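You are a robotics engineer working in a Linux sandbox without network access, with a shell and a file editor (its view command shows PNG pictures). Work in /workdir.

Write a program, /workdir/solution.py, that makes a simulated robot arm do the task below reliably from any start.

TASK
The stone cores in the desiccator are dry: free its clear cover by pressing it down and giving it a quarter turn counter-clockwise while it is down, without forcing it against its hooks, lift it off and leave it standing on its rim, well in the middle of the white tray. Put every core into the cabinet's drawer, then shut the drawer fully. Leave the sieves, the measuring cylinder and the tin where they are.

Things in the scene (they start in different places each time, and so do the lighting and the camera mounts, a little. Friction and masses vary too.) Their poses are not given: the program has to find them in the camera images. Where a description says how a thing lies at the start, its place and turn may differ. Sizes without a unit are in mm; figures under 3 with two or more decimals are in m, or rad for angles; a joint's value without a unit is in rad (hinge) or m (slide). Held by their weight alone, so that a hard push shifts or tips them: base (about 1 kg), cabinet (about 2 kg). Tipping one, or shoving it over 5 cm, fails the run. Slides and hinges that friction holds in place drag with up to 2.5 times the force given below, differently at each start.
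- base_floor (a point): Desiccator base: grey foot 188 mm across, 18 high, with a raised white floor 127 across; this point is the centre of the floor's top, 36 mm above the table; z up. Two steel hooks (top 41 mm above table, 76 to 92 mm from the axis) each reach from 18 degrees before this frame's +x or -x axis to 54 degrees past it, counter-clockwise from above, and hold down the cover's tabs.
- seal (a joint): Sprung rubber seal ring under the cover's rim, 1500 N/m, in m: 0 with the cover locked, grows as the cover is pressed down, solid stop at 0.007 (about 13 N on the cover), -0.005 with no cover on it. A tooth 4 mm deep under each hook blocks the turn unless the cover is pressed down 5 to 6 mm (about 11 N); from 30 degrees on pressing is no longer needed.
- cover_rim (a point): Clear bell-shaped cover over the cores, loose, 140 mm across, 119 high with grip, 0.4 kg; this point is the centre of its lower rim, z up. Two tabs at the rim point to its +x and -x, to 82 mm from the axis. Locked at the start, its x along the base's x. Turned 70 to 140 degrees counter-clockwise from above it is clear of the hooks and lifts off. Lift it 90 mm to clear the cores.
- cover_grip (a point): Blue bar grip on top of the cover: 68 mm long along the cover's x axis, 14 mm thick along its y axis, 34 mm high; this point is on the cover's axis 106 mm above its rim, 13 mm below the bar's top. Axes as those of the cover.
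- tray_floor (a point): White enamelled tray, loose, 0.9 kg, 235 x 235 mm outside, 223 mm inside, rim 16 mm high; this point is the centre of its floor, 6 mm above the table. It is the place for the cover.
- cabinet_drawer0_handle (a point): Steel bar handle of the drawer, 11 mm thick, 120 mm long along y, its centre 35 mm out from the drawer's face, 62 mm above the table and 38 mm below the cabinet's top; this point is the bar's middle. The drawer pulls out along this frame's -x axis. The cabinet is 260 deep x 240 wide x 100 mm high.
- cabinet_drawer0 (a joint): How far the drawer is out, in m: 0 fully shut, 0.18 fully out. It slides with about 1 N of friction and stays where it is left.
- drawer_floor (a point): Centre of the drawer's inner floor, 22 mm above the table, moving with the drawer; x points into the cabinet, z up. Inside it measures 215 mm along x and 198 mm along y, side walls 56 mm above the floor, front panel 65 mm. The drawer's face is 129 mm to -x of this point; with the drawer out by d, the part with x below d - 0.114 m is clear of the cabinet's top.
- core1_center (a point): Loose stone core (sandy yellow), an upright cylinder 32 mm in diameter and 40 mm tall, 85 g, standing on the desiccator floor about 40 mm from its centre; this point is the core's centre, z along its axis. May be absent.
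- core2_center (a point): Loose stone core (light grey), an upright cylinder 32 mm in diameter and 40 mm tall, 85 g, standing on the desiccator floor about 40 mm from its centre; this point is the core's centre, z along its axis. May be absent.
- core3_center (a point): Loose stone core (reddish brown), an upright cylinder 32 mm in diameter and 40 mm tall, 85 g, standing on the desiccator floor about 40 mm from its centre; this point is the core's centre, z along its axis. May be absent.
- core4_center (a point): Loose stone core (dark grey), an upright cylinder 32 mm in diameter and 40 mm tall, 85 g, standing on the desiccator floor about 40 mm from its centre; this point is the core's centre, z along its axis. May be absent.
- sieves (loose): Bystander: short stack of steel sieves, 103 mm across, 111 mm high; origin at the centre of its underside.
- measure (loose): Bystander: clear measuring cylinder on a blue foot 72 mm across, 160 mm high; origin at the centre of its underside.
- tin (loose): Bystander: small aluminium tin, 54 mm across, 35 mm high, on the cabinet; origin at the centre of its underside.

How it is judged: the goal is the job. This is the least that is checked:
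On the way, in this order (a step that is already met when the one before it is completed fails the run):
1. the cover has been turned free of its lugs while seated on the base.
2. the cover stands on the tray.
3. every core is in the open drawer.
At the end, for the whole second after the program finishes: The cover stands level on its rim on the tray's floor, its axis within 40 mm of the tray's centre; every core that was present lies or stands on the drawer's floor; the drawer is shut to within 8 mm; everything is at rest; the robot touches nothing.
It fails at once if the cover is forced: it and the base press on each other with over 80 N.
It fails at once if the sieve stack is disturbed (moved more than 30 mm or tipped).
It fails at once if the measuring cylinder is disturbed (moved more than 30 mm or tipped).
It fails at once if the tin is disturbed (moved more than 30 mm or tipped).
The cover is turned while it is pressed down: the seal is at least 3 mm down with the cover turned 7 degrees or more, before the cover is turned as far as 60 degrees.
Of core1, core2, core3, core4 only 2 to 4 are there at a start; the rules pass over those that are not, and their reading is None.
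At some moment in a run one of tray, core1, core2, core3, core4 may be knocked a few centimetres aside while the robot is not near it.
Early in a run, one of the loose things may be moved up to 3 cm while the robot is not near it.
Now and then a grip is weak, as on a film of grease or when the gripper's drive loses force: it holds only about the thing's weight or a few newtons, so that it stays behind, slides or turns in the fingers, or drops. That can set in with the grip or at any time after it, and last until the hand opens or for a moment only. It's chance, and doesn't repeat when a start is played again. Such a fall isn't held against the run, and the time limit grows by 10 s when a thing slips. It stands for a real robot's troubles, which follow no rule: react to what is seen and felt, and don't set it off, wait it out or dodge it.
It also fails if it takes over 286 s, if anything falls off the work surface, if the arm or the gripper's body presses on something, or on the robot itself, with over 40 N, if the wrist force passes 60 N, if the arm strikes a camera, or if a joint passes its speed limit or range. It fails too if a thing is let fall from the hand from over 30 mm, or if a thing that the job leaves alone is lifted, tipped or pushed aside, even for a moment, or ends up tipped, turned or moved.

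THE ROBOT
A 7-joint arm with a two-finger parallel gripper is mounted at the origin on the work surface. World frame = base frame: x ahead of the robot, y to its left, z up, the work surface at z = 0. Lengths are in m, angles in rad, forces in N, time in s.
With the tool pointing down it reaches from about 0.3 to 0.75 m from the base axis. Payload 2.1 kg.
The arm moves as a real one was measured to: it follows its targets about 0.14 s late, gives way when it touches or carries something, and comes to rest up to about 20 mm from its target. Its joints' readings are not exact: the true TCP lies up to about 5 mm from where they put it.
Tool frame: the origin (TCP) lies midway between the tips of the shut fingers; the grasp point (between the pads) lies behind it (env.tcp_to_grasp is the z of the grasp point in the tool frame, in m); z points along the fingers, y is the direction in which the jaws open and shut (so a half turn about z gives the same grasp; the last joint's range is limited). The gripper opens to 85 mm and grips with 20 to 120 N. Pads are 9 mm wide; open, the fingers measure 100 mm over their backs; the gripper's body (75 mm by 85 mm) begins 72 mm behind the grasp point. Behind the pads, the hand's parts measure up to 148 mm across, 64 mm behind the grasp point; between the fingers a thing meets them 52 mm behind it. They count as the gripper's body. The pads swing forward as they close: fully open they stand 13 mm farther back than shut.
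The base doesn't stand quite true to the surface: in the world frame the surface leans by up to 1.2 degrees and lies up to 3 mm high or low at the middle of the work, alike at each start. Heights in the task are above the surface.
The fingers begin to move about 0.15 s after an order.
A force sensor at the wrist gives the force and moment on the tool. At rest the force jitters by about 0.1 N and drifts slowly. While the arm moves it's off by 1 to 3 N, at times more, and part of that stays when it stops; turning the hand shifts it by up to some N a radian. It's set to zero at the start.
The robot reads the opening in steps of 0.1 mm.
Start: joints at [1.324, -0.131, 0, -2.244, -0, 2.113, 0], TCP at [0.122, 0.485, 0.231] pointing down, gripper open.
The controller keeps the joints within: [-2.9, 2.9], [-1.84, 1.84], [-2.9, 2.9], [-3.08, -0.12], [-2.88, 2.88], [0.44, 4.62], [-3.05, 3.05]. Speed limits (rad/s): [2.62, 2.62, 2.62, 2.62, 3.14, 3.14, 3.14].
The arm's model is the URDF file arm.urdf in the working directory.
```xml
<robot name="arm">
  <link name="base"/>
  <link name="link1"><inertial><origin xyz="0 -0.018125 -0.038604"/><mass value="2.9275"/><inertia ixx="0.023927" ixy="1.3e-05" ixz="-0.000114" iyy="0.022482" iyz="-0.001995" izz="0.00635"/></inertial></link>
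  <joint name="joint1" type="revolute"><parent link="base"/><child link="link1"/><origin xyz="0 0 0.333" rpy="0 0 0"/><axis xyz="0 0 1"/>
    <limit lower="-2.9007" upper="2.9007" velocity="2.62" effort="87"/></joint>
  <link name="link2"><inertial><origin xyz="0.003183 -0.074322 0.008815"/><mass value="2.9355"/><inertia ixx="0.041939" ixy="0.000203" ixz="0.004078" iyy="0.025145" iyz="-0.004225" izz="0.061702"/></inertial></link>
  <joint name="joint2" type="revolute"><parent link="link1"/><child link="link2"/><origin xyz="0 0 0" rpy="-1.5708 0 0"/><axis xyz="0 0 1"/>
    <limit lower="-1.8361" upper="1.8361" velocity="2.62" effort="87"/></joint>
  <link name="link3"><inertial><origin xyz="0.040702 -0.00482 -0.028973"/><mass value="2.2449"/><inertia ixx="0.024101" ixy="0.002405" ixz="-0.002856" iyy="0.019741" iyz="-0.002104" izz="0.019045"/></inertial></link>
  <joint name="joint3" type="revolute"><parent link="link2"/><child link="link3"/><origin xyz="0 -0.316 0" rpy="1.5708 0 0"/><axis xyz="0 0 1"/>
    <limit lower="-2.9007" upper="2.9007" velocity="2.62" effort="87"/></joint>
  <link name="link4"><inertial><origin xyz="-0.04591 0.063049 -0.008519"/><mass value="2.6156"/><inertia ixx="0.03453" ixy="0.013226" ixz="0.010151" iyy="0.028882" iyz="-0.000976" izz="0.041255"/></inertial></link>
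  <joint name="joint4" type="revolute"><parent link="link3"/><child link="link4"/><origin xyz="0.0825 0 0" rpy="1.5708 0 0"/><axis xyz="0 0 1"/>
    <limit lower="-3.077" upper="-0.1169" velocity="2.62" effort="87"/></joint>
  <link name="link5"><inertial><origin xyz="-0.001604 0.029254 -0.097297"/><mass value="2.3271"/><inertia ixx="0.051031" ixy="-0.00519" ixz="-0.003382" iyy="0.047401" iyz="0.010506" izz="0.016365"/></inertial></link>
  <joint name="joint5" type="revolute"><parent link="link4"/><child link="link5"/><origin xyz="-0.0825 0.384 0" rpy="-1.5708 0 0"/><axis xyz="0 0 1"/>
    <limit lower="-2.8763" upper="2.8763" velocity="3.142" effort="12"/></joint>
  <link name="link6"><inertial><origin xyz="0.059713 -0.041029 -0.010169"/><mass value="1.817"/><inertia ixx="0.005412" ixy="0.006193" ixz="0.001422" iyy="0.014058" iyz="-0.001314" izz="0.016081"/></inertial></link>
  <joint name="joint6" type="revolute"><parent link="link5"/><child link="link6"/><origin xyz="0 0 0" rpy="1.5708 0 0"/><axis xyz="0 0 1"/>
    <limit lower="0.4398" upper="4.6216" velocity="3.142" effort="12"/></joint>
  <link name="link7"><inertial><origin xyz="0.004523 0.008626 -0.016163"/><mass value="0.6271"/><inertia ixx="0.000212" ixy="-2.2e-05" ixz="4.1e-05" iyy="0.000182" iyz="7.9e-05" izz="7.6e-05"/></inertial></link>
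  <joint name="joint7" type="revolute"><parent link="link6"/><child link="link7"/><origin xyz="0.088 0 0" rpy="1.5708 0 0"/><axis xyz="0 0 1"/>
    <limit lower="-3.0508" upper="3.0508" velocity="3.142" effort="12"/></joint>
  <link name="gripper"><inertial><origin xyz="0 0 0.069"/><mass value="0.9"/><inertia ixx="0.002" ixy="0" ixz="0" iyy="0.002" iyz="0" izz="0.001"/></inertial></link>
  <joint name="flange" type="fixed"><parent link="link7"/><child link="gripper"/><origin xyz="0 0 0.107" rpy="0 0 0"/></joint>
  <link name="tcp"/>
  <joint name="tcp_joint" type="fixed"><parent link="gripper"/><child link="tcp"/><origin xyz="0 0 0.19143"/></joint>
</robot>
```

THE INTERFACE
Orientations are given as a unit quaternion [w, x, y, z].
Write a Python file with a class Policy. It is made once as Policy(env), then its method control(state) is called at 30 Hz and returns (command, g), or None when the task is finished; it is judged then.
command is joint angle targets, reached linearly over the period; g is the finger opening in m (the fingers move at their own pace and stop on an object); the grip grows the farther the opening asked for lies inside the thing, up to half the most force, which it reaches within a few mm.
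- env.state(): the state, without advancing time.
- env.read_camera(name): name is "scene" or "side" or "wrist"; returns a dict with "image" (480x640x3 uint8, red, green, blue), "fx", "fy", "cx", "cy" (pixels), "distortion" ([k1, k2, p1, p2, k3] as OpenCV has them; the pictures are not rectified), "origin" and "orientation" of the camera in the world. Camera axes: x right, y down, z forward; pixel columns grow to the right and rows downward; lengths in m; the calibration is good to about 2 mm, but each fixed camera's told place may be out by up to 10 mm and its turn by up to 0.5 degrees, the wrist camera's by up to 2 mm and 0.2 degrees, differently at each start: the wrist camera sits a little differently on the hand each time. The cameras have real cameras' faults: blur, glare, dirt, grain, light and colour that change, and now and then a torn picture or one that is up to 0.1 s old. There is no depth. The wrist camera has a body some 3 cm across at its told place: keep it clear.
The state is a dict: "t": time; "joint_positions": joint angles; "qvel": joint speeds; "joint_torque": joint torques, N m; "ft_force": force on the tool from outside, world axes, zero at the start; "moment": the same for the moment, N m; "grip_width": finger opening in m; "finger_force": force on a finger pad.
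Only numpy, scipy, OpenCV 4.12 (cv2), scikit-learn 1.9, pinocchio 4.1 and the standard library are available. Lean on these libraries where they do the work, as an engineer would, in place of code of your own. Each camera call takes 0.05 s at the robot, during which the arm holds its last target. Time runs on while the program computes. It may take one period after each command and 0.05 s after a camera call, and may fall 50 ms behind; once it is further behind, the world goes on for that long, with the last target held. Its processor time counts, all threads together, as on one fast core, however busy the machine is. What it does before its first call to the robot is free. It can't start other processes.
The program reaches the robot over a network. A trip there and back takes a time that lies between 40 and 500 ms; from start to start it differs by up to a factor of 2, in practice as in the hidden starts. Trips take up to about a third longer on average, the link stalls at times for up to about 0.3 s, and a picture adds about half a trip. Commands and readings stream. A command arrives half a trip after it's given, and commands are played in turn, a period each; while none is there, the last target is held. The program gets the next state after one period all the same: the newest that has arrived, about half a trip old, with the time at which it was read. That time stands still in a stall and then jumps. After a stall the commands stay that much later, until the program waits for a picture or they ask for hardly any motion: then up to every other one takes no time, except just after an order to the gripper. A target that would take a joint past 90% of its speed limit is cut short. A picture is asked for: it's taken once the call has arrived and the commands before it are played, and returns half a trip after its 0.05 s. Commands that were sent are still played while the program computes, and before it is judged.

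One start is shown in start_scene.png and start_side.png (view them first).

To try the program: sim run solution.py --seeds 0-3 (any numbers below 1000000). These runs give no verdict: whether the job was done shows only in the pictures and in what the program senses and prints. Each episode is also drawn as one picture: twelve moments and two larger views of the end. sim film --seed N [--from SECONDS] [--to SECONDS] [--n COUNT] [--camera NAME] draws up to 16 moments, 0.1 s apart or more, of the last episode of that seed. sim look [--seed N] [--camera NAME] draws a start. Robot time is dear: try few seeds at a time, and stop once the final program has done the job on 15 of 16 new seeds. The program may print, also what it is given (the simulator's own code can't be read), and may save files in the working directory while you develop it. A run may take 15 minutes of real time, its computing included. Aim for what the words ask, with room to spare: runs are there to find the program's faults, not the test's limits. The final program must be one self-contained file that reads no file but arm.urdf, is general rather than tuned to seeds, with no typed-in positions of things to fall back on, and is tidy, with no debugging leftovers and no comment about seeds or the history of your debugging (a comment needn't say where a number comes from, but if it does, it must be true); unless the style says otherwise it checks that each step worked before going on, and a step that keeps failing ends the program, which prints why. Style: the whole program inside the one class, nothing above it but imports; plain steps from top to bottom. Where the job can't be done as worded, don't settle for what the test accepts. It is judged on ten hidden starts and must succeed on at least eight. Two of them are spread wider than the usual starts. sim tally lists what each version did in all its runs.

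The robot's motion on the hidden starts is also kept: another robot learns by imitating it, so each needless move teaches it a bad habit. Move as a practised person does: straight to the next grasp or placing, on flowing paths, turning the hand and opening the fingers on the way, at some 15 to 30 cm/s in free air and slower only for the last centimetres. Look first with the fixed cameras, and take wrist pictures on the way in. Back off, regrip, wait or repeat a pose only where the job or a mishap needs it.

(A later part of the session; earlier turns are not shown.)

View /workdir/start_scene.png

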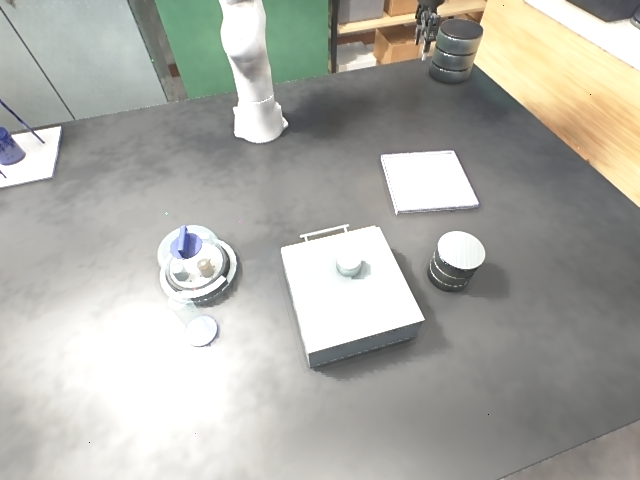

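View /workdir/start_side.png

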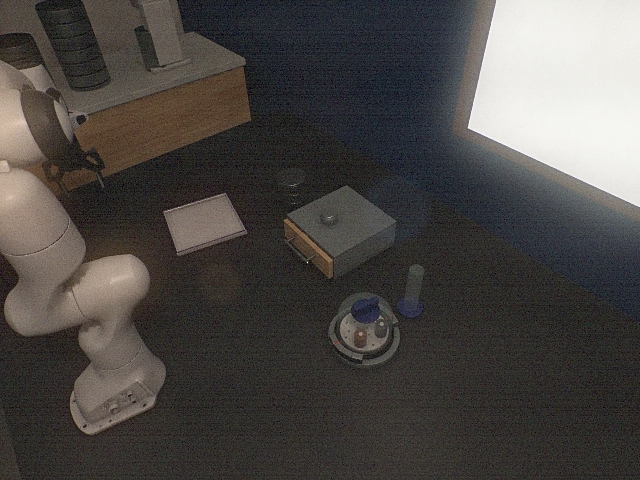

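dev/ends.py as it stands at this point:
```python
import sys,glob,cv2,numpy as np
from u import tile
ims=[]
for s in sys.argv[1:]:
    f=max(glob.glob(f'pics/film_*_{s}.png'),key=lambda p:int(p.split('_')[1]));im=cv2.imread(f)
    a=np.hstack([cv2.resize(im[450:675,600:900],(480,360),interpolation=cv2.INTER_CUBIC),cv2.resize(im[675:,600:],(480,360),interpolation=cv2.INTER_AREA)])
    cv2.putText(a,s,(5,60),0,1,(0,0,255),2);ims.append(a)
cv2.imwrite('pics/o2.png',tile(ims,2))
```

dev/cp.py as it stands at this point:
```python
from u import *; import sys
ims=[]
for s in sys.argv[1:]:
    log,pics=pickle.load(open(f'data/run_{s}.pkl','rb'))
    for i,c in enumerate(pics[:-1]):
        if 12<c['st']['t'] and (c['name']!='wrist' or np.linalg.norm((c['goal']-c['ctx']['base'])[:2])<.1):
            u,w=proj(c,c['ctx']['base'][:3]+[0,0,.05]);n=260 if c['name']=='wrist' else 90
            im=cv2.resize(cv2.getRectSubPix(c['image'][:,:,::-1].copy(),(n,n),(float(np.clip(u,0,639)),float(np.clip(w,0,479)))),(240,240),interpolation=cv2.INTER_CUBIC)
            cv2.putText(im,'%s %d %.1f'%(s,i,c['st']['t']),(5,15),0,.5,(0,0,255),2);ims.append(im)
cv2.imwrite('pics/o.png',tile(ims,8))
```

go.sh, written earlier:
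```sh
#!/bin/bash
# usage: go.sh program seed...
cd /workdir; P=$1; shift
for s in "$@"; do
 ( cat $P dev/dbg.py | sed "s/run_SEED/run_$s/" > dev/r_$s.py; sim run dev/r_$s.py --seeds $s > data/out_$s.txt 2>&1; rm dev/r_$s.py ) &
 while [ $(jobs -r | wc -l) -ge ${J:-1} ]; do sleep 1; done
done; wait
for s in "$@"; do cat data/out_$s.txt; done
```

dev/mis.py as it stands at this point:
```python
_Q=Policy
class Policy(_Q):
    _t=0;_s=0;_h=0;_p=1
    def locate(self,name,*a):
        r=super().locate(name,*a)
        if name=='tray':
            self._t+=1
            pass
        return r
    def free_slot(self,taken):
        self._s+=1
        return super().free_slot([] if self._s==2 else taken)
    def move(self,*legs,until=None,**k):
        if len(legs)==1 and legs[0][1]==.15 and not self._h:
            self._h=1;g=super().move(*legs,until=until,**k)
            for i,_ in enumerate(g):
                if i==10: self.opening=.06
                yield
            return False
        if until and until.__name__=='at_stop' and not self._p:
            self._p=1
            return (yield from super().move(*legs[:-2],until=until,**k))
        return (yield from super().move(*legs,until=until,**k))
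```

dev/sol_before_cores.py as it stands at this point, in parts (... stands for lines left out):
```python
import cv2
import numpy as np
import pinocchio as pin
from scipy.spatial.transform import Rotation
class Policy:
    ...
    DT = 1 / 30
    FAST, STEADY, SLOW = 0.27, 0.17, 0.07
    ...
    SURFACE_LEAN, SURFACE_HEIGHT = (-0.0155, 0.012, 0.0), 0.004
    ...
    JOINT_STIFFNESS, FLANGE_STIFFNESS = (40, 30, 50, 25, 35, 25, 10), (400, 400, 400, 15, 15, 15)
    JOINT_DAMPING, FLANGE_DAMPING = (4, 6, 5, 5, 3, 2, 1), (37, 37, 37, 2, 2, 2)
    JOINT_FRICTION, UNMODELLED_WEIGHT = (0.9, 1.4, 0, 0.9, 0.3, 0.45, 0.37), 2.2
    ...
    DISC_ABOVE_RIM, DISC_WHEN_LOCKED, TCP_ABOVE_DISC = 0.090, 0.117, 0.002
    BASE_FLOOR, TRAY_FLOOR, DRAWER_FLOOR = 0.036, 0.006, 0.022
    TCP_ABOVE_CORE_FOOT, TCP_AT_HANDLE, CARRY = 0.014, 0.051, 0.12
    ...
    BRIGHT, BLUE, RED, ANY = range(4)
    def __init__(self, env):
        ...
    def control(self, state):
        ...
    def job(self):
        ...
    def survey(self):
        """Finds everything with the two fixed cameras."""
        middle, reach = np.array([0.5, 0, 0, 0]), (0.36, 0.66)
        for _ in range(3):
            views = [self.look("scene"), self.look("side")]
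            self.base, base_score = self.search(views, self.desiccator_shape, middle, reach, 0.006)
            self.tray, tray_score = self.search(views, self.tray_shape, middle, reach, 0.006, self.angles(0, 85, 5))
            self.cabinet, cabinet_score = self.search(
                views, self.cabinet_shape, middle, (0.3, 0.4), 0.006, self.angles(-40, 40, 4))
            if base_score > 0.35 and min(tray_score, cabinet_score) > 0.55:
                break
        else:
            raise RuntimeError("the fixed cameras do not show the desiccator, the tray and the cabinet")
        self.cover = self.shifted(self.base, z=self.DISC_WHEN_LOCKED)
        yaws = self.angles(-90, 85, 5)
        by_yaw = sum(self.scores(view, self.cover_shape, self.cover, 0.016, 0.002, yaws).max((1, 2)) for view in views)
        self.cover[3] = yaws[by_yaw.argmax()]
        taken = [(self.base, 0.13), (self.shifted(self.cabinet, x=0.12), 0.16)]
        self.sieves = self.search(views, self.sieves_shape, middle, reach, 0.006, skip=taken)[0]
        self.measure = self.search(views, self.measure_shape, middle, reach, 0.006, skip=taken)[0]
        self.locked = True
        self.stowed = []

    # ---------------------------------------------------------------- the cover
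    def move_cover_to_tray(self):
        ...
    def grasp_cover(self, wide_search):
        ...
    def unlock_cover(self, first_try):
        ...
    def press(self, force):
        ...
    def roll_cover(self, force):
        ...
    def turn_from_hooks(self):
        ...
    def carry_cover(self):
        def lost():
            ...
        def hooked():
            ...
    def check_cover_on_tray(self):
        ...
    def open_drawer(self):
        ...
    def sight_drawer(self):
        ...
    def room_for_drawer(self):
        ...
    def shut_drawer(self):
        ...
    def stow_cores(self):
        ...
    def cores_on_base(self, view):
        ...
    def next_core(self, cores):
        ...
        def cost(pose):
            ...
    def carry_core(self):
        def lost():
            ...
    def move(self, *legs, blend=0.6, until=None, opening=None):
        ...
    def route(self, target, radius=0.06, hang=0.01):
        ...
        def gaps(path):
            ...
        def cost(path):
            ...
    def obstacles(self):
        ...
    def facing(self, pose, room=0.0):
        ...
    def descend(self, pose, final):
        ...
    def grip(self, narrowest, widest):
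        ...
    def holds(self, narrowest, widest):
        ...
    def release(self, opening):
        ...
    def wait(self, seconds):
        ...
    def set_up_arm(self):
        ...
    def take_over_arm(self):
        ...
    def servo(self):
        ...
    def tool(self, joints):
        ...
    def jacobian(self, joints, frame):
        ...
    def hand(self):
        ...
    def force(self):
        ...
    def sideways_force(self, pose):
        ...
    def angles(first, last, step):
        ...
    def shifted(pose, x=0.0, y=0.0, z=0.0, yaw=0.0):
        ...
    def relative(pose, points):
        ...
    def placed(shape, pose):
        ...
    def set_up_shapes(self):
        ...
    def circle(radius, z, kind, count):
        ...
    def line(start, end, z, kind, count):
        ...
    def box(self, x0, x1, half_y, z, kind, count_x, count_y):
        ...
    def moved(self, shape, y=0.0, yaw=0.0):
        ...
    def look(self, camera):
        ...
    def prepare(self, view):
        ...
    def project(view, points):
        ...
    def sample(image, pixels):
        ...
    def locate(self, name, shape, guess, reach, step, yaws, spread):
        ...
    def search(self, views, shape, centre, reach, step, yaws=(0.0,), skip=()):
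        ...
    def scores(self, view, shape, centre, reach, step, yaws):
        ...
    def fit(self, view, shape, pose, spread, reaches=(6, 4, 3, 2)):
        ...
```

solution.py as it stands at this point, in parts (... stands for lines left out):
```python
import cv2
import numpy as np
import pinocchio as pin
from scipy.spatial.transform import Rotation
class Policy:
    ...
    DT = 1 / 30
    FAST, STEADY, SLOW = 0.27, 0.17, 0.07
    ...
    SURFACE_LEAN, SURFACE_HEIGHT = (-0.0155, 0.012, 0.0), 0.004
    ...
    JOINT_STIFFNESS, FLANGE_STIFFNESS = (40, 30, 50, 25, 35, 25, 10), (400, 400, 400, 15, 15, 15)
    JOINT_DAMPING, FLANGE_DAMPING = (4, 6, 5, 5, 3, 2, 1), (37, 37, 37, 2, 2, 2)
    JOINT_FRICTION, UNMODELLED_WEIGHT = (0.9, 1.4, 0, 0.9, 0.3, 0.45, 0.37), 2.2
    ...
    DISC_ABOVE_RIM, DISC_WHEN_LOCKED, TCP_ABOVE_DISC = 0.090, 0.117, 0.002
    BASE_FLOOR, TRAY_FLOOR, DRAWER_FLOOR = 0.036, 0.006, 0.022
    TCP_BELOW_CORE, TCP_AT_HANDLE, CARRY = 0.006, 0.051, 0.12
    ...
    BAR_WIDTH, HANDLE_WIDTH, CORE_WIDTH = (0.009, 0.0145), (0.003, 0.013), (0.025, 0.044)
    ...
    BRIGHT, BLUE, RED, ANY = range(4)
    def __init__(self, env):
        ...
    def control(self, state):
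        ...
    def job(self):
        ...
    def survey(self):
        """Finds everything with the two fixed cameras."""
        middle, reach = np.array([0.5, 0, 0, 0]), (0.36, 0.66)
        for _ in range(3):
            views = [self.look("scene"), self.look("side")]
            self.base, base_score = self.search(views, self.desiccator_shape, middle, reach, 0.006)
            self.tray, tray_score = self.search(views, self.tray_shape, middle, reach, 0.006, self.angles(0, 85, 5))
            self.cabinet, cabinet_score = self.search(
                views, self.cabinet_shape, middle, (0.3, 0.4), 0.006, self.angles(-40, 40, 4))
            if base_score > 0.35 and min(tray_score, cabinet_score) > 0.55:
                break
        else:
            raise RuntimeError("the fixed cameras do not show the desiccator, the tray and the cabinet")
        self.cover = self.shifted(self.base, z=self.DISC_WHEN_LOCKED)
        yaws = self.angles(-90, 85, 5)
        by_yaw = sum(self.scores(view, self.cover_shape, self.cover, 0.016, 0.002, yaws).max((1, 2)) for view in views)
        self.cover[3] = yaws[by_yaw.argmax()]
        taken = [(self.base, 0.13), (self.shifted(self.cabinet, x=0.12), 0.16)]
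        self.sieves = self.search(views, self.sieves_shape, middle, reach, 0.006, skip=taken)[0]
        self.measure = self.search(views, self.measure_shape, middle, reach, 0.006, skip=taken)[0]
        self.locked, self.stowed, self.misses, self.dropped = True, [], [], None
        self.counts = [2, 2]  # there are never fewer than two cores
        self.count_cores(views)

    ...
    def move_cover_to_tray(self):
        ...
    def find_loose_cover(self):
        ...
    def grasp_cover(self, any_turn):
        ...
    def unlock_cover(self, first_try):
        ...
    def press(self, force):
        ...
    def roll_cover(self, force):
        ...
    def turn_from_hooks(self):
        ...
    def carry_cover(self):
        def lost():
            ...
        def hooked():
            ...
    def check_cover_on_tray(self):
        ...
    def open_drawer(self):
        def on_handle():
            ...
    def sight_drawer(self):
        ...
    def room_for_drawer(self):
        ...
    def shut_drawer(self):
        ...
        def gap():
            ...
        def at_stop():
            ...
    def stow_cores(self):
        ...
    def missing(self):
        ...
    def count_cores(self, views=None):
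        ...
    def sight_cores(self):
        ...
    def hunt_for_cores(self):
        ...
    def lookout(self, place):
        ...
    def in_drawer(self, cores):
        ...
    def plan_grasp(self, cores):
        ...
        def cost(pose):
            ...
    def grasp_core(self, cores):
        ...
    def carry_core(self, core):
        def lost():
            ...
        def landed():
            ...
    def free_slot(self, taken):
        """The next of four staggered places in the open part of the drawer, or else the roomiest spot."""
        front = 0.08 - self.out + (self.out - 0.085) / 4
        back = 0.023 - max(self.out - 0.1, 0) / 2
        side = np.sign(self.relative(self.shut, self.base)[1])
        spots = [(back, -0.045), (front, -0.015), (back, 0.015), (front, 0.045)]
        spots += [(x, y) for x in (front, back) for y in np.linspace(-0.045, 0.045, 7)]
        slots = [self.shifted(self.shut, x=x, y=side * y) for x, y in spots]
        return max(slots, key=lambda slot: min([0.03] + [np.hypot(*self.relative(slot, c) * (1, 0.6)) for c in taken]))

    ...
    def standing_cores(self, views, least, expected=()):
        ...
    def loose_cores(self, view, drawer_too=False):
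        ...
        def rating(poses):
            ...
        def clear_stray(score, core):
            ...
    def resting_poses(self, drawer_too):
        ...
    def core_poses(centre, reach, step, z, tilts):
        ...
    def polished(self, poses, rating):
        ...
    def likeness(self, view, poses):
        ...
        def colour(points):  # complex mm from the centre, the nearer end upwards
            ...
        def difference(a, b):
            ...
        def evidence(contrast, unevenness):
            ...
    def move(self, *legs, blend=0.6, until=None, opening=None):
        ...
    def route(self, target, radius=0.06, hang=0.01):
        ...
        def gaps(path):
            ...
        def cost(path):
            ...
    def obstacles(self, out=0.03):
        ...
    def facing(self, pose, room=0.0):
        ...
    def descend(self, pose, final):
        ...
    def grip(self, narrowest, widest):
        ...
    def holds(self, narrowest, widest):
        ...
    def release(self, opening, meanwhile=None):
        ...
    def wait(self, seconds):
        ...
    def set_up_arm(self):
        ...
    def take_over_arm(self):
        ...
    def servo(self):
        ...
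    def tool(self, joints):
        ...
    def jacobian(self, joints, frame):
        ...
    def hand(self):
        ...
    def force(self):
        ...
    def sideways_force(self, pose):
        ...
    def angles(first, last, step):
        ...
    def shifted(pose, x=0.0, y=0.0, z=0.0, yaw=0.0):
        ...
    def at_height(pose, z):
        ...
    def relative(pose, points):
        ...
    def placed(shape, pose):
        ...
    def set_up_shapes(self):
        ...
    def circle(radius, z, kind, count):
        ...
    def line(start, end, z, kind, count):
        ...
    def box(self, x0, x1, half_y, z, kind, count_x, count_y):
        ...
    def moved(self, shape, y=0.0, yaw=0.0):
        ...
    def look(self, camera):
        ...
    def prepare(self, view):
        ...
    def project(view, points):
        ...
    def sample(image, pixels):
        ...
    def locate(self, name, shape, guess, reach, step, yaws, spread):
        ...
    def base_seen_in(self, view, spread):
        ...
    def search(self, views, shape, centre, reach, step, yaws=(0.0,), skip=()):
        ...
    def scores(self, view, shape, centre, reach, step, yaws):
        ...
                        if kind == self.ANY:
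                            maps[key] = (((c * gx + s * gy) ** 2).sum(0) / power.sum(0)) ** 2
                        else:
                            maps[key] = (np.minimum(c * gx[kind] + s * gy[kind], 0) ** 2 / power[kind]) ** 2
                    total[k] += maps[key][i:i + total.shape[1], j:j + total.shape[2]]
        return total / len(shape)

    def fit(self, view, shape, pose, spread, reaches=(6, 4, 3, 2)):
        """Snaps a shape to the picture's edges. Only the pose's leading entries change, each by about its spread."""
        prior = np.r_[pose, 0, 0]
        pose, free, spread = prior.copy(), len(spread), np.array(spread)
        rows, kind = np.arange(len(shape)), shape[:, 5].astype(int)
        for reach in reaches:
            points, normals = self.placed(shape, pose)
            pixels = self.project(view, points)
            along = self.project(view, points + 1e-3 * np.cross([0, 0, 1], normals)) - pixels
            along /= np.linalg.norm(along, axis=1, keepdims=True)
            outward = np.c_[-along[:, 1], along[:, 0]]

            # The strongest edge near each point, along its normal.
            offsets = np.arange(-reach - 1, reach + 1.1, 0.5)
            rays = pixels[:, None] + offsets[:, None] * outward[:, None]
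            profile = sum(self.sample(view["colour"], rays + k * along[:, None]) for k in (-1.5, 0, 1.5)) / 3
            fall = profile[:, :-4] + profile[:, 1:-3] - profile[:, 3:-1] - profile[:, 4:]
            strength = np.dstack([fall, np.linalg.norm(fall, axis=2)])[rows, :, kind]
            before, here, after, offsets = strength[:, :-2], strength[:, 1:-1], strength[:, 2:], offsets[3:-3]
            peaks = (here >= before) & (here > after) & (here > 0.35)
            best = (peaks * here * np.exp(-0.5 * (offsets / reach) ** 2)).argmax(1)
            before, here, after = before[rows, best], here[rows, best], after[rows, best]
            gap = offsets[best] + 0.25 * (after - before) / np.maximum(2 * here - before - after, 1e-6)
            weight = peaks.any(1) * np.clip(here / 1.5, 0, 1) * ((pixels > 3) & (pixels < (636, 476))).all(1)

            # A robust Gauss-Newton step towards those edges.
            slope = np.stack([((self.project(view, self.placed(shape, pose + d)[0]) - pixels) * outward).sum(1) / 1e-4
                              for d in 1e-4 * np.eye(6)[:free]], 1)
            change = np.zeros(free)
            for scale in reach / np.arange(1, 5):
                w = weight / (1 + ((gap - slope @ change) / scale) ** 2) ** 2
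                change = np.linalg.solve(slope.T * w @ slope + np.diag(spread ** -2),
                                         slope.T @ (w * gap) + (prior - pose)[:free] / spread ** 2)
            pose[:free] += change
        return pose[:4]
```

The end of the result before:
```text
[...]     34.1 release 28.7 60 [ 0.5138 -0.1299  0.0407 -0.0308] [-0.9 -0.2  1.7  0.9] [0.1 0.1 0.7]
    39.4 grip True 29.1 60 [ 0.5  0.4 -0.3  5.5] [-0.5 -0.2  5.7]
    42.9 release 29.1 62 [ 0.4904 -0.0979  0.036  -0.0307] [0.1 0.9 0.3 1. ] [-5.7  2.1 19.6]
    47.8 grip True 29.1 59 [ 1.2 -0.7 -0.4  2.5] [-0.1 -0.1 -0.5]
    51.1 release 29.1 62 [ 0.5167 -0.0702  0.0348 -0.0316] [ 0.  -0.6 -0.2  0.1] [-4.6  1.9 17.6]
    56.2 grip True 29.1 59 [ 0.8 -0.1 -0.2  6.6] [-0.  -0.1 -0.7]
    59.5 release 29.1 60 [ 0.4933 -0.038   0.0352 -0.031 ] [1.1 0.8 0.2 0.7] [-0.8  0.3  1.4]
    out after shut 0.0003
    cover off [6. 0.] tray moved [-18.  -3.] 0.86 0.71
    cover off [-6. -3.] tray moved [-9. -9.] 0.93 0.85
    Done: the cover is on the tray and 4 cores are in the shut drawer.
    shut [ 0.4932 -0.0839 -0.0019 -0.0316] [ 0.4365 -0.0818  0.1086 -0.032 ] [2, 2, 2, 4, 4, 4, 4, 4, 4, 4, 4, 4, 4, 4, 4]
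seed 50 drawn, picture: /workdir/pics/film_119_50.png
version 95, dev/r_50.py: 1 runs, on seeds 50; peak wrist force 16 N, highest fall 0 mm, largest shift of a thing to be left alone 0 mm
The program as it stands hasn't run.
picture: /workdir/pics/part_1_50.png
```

```bash
cd /workdir && sed -i 's/(back, -0.045), (front, -0.015), (back, 0.015), (front, 0.045)/(back, -0.042), (front, -0.014), (back, 0.014), (front, 0.042)/; s/np.linspace(-0.045, 0.045, 7)/np.linspace(-0.042, 0.042, 7)/' solution.py && sed -i 's/        self._s+=1/        self._s+=len(self.stowed)==1/; s/if self._s==2 else/if self._s==1 and len(self.stowed)==1 else/; s/_h=0;/_h=1;/' dev/mis.py; cat solution.py dev/mis.py > dev/t.py; J=2 dev/go.sh dev/t.py 3 | grep -v -E "peaks|printed|1 run|standing"; sim tally | tail -2; python dev/ends.py 3; python -m pyflakes solution.py 2>&1 | head; sed -n 1,50p solution.py
```

View /workdir/pics/o2.png

```text
seed 3: ran (61.64 s, 0.36 s of it while the program computed)
    4.6 cover [ 0.4589 -0.3762  0.1166  0.0916] moved [-0.0051  0.0018 -0.0004  0.0043] score 0.65 1
    6.2 grip True 11.5 61 [ 1.1 -0.8 -0.5 -4.2] [-1.6  2.   4. ]
    9.4 turned 43
    10.7 turned 94
    14.6 tray [ 0.3624  0.2553 -0.0046  1.4146] moved [-0.0116 -0.0027 -0.0046  0.0183] score 0.55 1
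    15.5 release 11.5 69 [0.3635 0.2557 0.0957 1.5774] [1.1 0.3 4.2 6.6] [-3.7 -3.7 17.1]
    17.8 handle [ 0.5067  0.0784  0.0026 -0.0082] moved [-0.0053  0.0064  0.0026 -0.0082] score 0.81 1
    out 0.0100 room 0.081
    19.5 grip True 6.6 60 [ 0.5 -0.1 -1.5 -1.3] [-0.3  0.6  2.4]
    20.7 release 6.6 60 [0.4339 0.0794 0.0525 1.562 ] [ 2.2  0.3 -1.2 -0.6] [ 3.9  0.3 -2.4]
    25.6 grip True 29.1 59 [ 0.8 -0.8 -0.3 -5.3] [-0.  -0.1 -0.9]
    29.4 release 29.1 60 [ 0.5408  0.1197  0.036  -0.0114] [ 0.7 -0.5  1.  -3.2] [-0.3  0.1 -0.1]
    34.5 grip True 29.1 59 [ 1.  -0.4 -0.2  1.1] [-0.1  0.1 -0.5]
    38.1 release 29.1 60 [ 0.5407  0.1197  0.0361 -0.011 ] [ 0.6 -0.4  1.1 -2.9] [-0.9  0.1  0.4]
    43.4 grip True 29.1 59 [ 0.6 -0.5 -0.   0.5] [-0.2 -0.5 -1.1]
    46.9 release 29.1 61 [ 0.5126  0.0917  0.0361 -0.0119] [-0.5 -0.6  0.4 -3.7] [-4.1  1.5 12.2]
    51.8 grip True 28.9 59 [ 0.6 -0.5 -0.5 -2.7] [ 0.4 -0.1 -0.6]
    55.1 release 28.9 60 [ 0.5391  0.0634  0.0352 -0.0132] [-0.6 -0.7 -0.  -5. ] [-0.6  1.5  7. ]
    out after shut 0.0000
    cover off [1. 0.] tray moved [-3.  6.] 0.65 0.77
    cover off [-8. -9.] tray moved [9. 9.] 0.73 0.80
    Done: the cover is on the tray and 4 cores are in the shut drawer.
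    shut [ 0.5167  0.0784  0.0026 -0.0082] [ 0.4608  0.078   0.1129 -0.0051] [2, 2, 4, 4, 4, 4, 4, 4, 4, 4, 4, 4, 4]
seed 3 drawn, picture: /workdir/pics/film_120_3.png
version 96, dev/r_3.py: 1 runs, on seeds 3; peak wrist force 17 N, highest fall 0 mm, largest shift of a thing to be left alone 0 mm
The program as it stands hasn't run.
import cv2
import numpy as np
import pinocchio as pin
from scipy.spatial.transform import Rotation


class Policy:
    """Moves the desiccator's cover to the tray and shuts the cores away in the drawer.

    The job is a generator that advances by one control period at each yield.
    A pose is [x, y, z, yaw] in the frame of the work surface; the hand points down.
    Things are found by matching models of their edges against the pictures.
    """

    DT = 1 / 30
    FAST, STEADY, SLOW = 0.27, 0.17, 0.07

    # The surface's lean and height in the robot's frame, measured with the wrist camera.
    SURFACE_LEAN, SURFACE_HEIGHT = (-0.0155, 0.012, 0.0), 0.004

    # The arm's servo and friction, fitted to its logged motion and joint torques.
    JOINT_STIFFNESS, FLANGE_STIFFNESS = (40, 30, 50, 25, 35, 25, 10), (400, 400, 400, 15, 15, 15)
    JOINT_DAMPING, FLANGE_DAMPING = (4, 6, 5, 5, 3, 2, 1), (37, 37, 37, 2, 2, 2)
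    JOINT_FRICTION, UNMODELLED_WEIGHT = (0.9, 1.4, 0, 0.9, 0.3, 0.45, 0.37), 2.2

    # Heights. The cover's pose is that of the blue disc under its bar.
    DISC_ABOVE_RIM, DISC_WHEN_LOCKED, TCP_ABOVE_DISC = 0.090, 0.117, 0.002
    BASE_FLOOR, TRAY_FLOOR, DRAWER_FLOOR = 0.036, 0.006, 0.022
    TCP_BELOW_CORE, TCP_AT_HANDLE, CARRY = 0.006, 0.051, 0.12

    # Finger openings that mean a sound grip.
    BAR_WIDTH, HANDLE_WIDTH, CORE_WIDTH = (0.009, 0.0145), (0.003, 0.013), (0.025, 0.044)

    # Kinds of edge: the inside is brighter, bluer or redder, or it just differs.
    BRIGHT, BLUE, RED, ANY = range(4)

    def __init__(self, env):
        cv2.setNumThreads(1)
        self.env = env
        self.set_up_arm()
        self.set_up_shapes()
        self.steps = self.job()

    def control(self, state):
        self.state = state
        try:
            next(self.steps)
        except StopIteration:
            return None
        except RuntimeError as reason:
```

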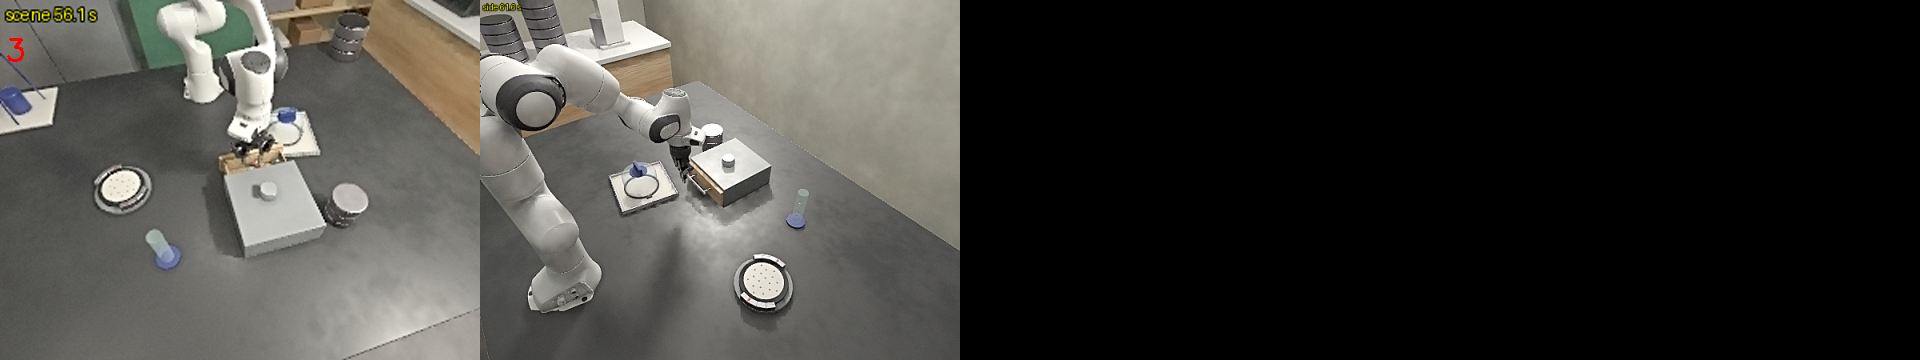

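```bash
cd /workdir && sim film --seed 3 --from 29 --to 39 --n 12 --camera wrist; sim film --seed 3 --from 55.5 --to 57 --n 4 --camera wrist
```

```text
picture: /workdir/pics/part_2_3.png
picture: /workdir/pics/part_3_3.png
```

View /workdir/pics/part_2_3.png

View /workdir/pics/part_3_3.png

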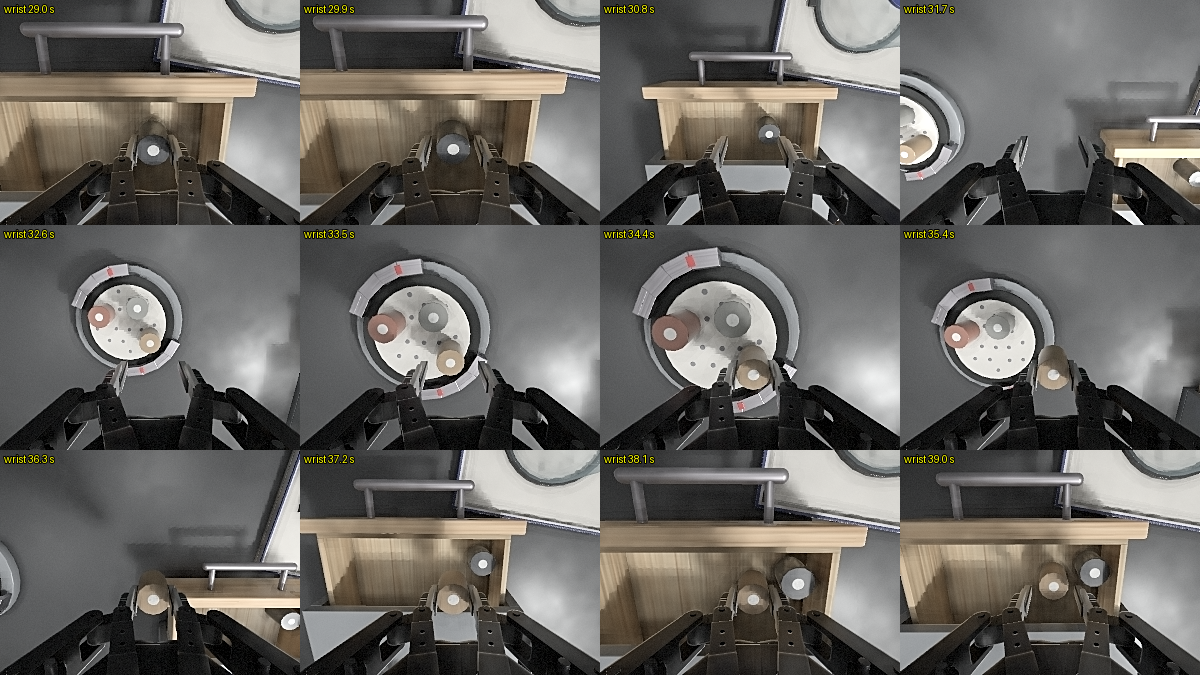

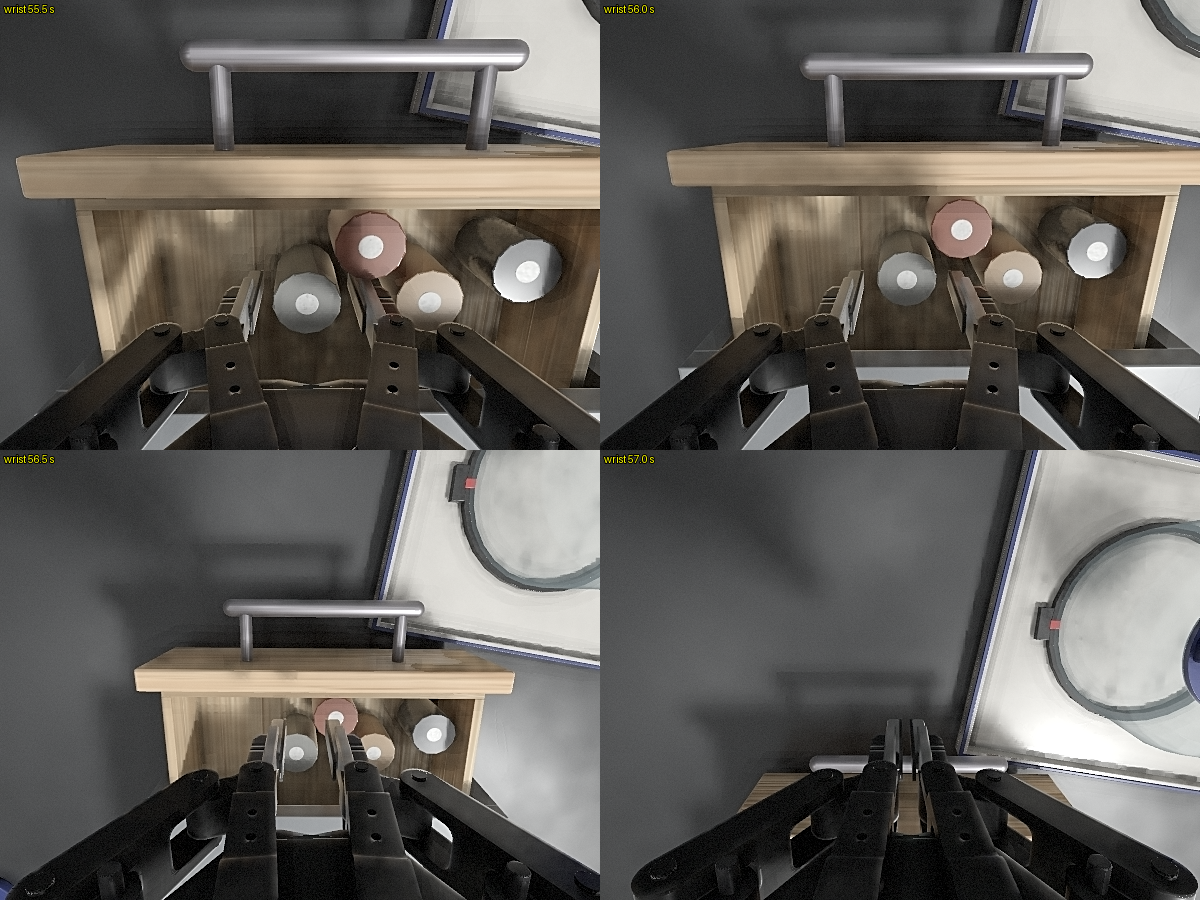

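```bash
cd /workdir && J=2 dev/go.sh dev/t.py 52 | grep -v -E "peaks|printed|1 run|standing" | tail -12; sim tally | tail -2
```

```text
    The core slipped out of the fingers.
    27.9 grip True 29.2 59 [ 0.8 -0.9 -1.6 -3.9] [ 0.1  0.  -0.7]
    30.6 release 29.2 59 [ 0.5189  0.0028  0.0328 -0.0816] [ 0.2 -1.1 -2.2 -6.9] [ 0.2  0.4 -1.2]
    35.2 grip True 29.1 60 [ 2.8 -0.4 -0.9 -0.3] [-0.9  0.5  6.4]
    Something is in the way in the drawer; choosing another place.
    39.4 release 29.1 59 [ 0.4679 -0.0224  0.035  -0.0716] [-0.1 -2.   0.   3.2] [ 0.2 -0.7 -0.7]
    out after shut 0.0009
    cover off [12. -7.] tray moved [18.  9.] 0.92 0.82
    cover off [ -0. -16.] tray moved [36. 12.] 0.40 0.13
    Done: the cover is on the tray and 2 cores are in the shut drawer.
    shut [ 0.5113 -0.0376 -0.001  -0.0747] [ 0.4544 -0.033   0.1094 -0.071 ] [2, 2, 2, 2, 2, 2, 2, 2, 2, 2]
seed 52 drawn, picture: /workdir/pics/film_121_52.png
version 97, dev/r_52.py: 1 runs, on seeds 52; peak wrist force 26 N, highest fall 0 mm, largest shift of a thing to be left alone 3 mm
The program as it stands hasn't run.
```

```bash
cd /workdir && python - <<'E'
s=open('solution.py').read()
def rep(a,b):
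    global s
    assert s.count(a)==1,(a,s.count(a)); s=s.replace(a,b)
rep("def fit(self, view, shape, pose, spread, reaches=(6, 4, 3, 2)):","def fit(self, view, shape, pose, spread):")
rep("for reach in reaches:","for reach in (6, 4, 3, 2):")
rep("    Things are found by matching models of their edges against the pictures.\n","    Things are found by matching models of their outlines against the pictures.\n")
rep('''        self.locked, self.stowed, self.misses, self.dropped = True, [], [], None
        self.counts = [2, 2]  # there are never fewer than two cores
''','''        self.locked = True
        self.stowed, self.misses, self.dropped = [], [], None  # cores in the drawer, failed grasps, where one fell
        self.counts = [2, 2]  # the number of cores according to each look; there are never fewer than two
''')
open('solution.py','w').write(s)
import re
for n in set(re.findall(r'def (\w+)',s))|set(re.findall(r'\b[A-Z][A-Z_]{2,}\b',s)):
    if len(re.findall(r'\b'+n+r'\b',s))<2: print('unused',n)
E
awk 'length>120' solution.py; wc -l solution.py; grep -n -i -E "seed|debug|todo" solution.py; md5sum solution.py
for s in 100 101 102 103 104 105 106 107; do (sim run solution.py --seeds $s > data/fin_$s.txt 2>&1) & while [ $(jobs -r | wc -l) -ge 4 ]; do sleep 1; done; done; wait; cat data/fin_10[0-7].txt | grep -v -E "1 run|printed|drawn"; python dev/ends.py 100 101 102 103 104 105 106 107; sim tally | tail -2
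```

View /workdir/pics/o2.png

```text
unused LOCAL_WORLD_ALIGNED
unused __init__
unused TCP
unused BORDER_REPLICATE
unused INTER_LINEAR
994 solution.py
8a6ef0ae865239b1964aebe32b6f4a23  solution.py
seed 100: ran (45.04 s, 0.21 s of it while the program computed)
  peaks (forces smoothed over 0.04 s; joint_speed as a share of its limit): {'wrist_N': 18.89, 'joint_speed': 0.55}
    The core slipped out of the fingers.
    Done: the cover is on the tray and 2 cores are in the shut drawer.
seed 101: ran (42.99 s, 0.23 s of it while the program computed)
  peaks (forces smoothed over 0.04 s; joint_speed as a share of its limit): {'wrist_N': 16.43, 'joint_speed': 0.51}
    Done: the cover is on the tray and 2 cores are in the shut drawer.
seed 102: ran (48.11 s, 0.18 s of it while the program computed)
  peaks (forces smoothed over 0.04 s; joint_speed as a share of its limit): {'wrist_N': 19.14, 'joint_speed': 0.66}
    Done: the cover is on the tray and 3 cores are in the shut drawer.
seed 103: ran (52.31 s, 0.69 s of it while the program computed)
  peaks (forces smoothed over 0.04 s; joint_speed as a share of its limit): {'wrist_N': 15.23, 'joint_speed': 0.72}
    Done: the cover is on the tray and 3 cores are in the shut drawer.
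seed 104: ran (65.27 s, 0.16 s of it while the program computed)
  peaks (forces smoothed over 0.04 s; joint_speed as a share of its limit): {'wrist_N': 16.71, 'joint_speed': 0.51}
    The core slipped out of the fingers.
    The core slipped out of the fingers.
    Done: the cover is on the tray and 4 cores are in the shut drawer.
seed 105: ran (53.5 s, 0.58 s of it while the program computed)
  peaks (forces smoothed over 0.04 s; joint_speed as a share of its limit): {'wrist_N': 18.95, 'joint_speed': 0.52}
    Done: the cover is on the tray and 3 cores are in the shut drawer.
seed 106: ran (50.48 s, 0.17 s of it while the program computed)
  peaks (forces smoothed over 0.04 s; joint_speed as a share of its limit): {'wrist_N': 18.06, 'joint_speed': 0.51}
    Done: the cover is on the tray and 3 cores are in the shut drawer.
seed 107: ran (41.88 s, 0.23 s of it while the program computed)
  peaks (forces smoothed over 0.04 s; joint_speed as a share of its limit): {'wrist_N': 16.95, 'joint_speed': 0.57}
    Done: the cover is on the tray and 2 cores are in the shut drawer.
version 97, dev/r_52.py: 1 runs, on seeds 52; peak wrist force 26 N, highest fall 0 mm, largest shift of a thing to be left alone 3 mm
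version 98, solution.py as it stands: 8 runs, on seeds 100-107; peak wrist force 19 N, highest fall 14 mm, largest shift of a thing to be left alone 0 mm
```

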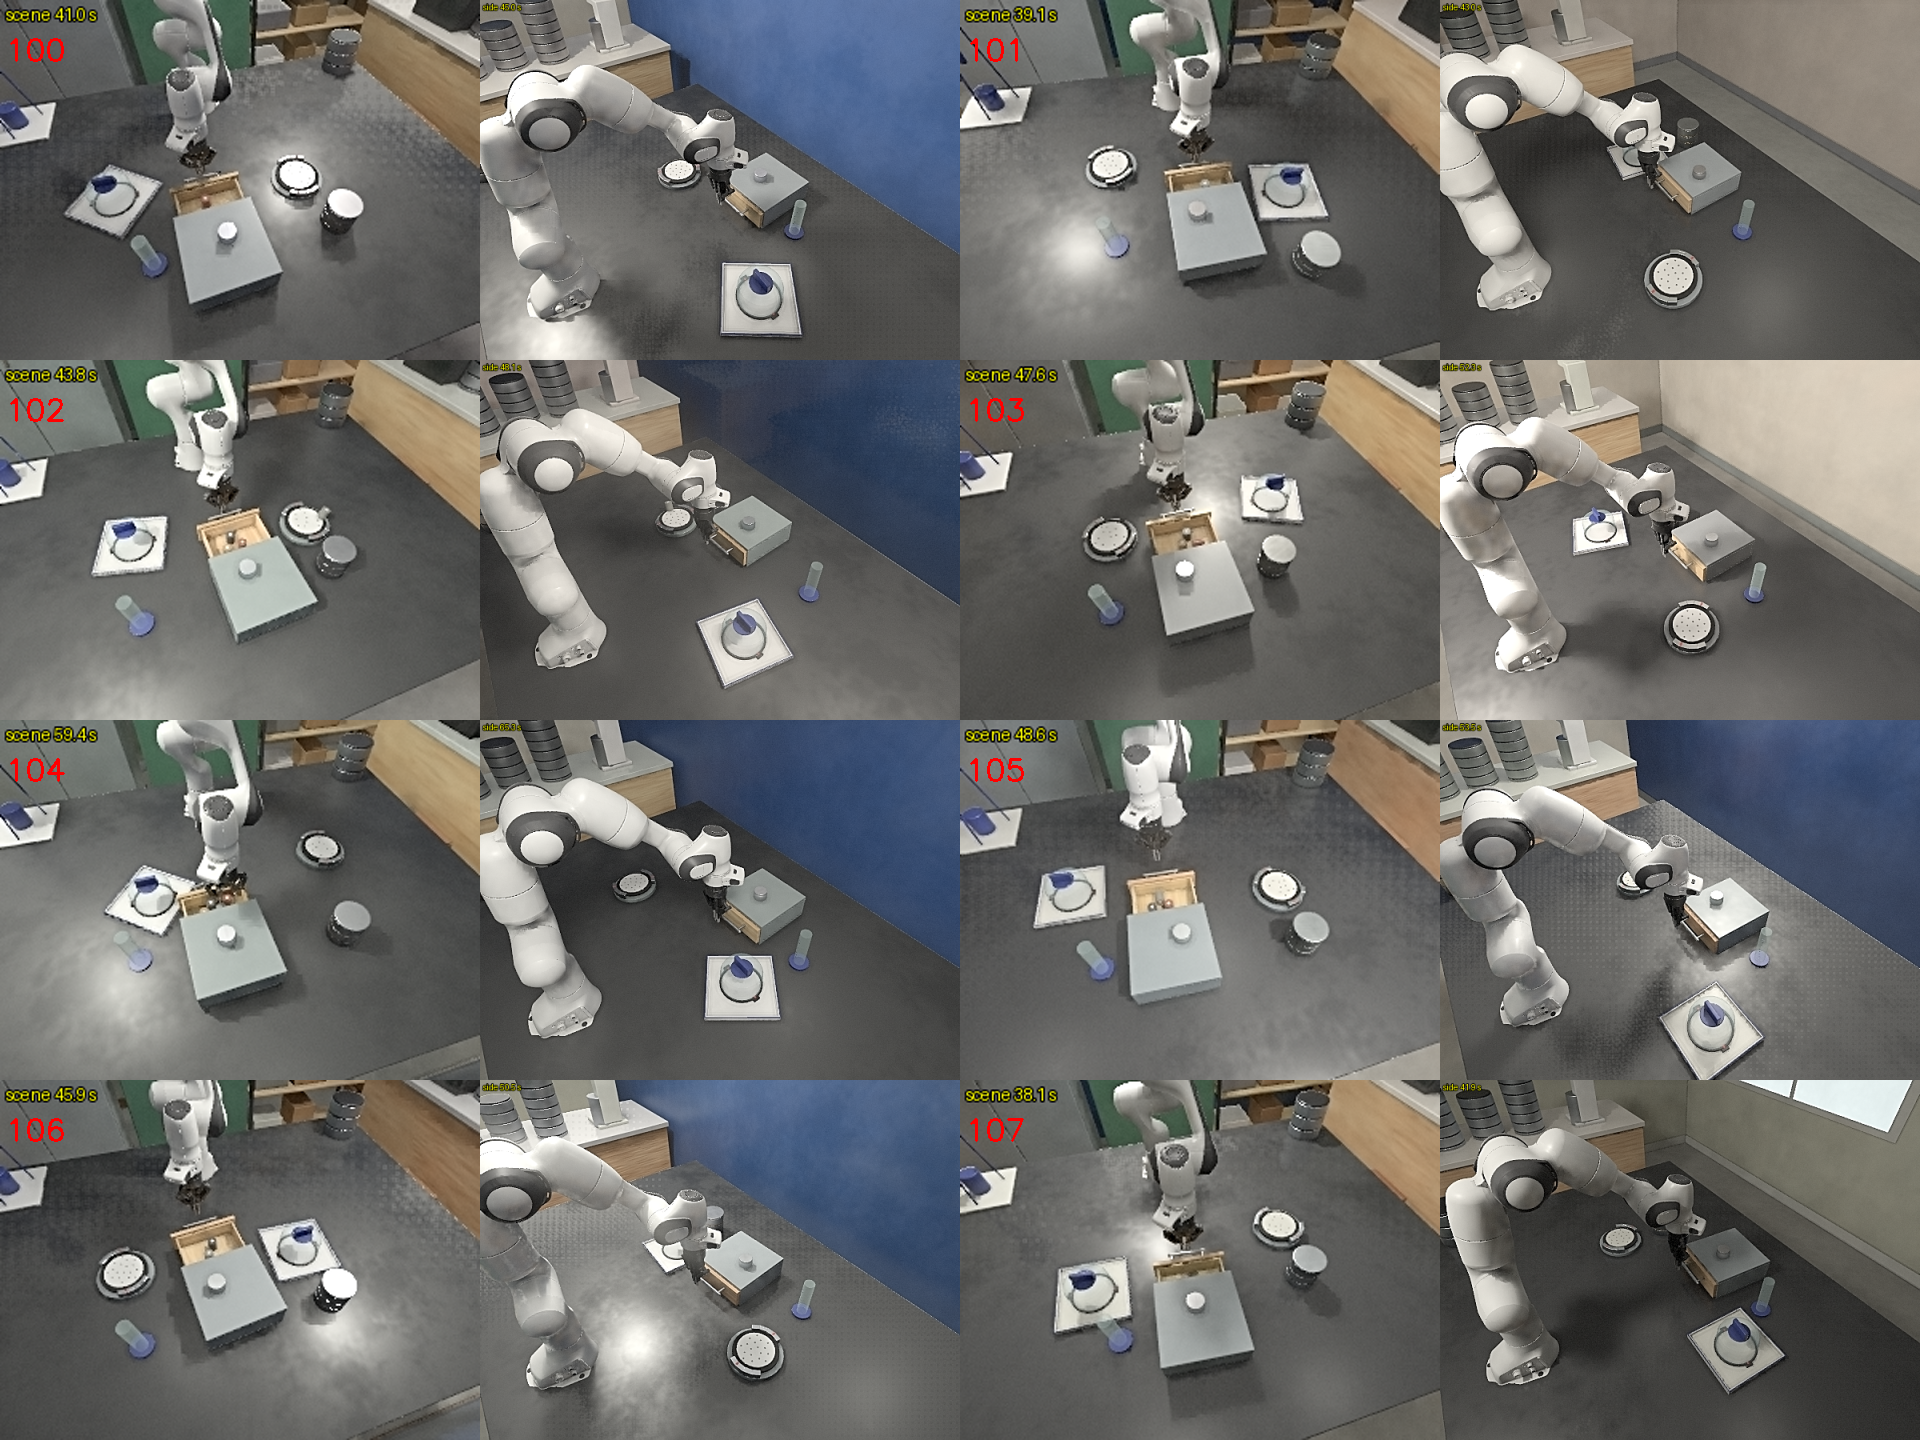

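```bash
cd /workdir && J=1 dev/go.sh solution.py 102 | grep -E "standing|LOOSE|Done|slip"; python dev/cp.py 102; mkdir -p data/r3; cp data/run_102.pkl data/r3
```

View /workdir/pics/o.png

```text
    0.2 standing 0.45 [[19, -32, [63, 41]], [-34, -21, [12, 64]]]
    14.3 standing 0.45 [[28, -23, [85, 2]], [21, 35, [84, 3]], [-28, -30, [82, 19]]]
    20.4 standing 0.45 [[28, -23, [84, 6]], [21, 35, [85, 6]], [-28, -31, [80, 7]]]
    22.6 standing 0.55 [[31, -26, [86]], [24, 31, [91]], [-25, -33, [93]]]
    27.4 standing 0.45 [[21, 34, [84, 34]], [-27, -32, [69, 85]]]
    30.0 standing 0.55 [[24, 31, [71]], [-25, -33, [62]]]
    32.7 standing 0.55 [[24, 32, [96]], [-25, -33, [91]]]
    37.9 standing 0.45 [[-28, -30, [80, 33]]]
    40.3 standing 0.55 [[-24, -32, [95]]]
    44.9 standing 0.45 []
    Done: the cover is on the tray and 3 cores are in the shut drawer.
```

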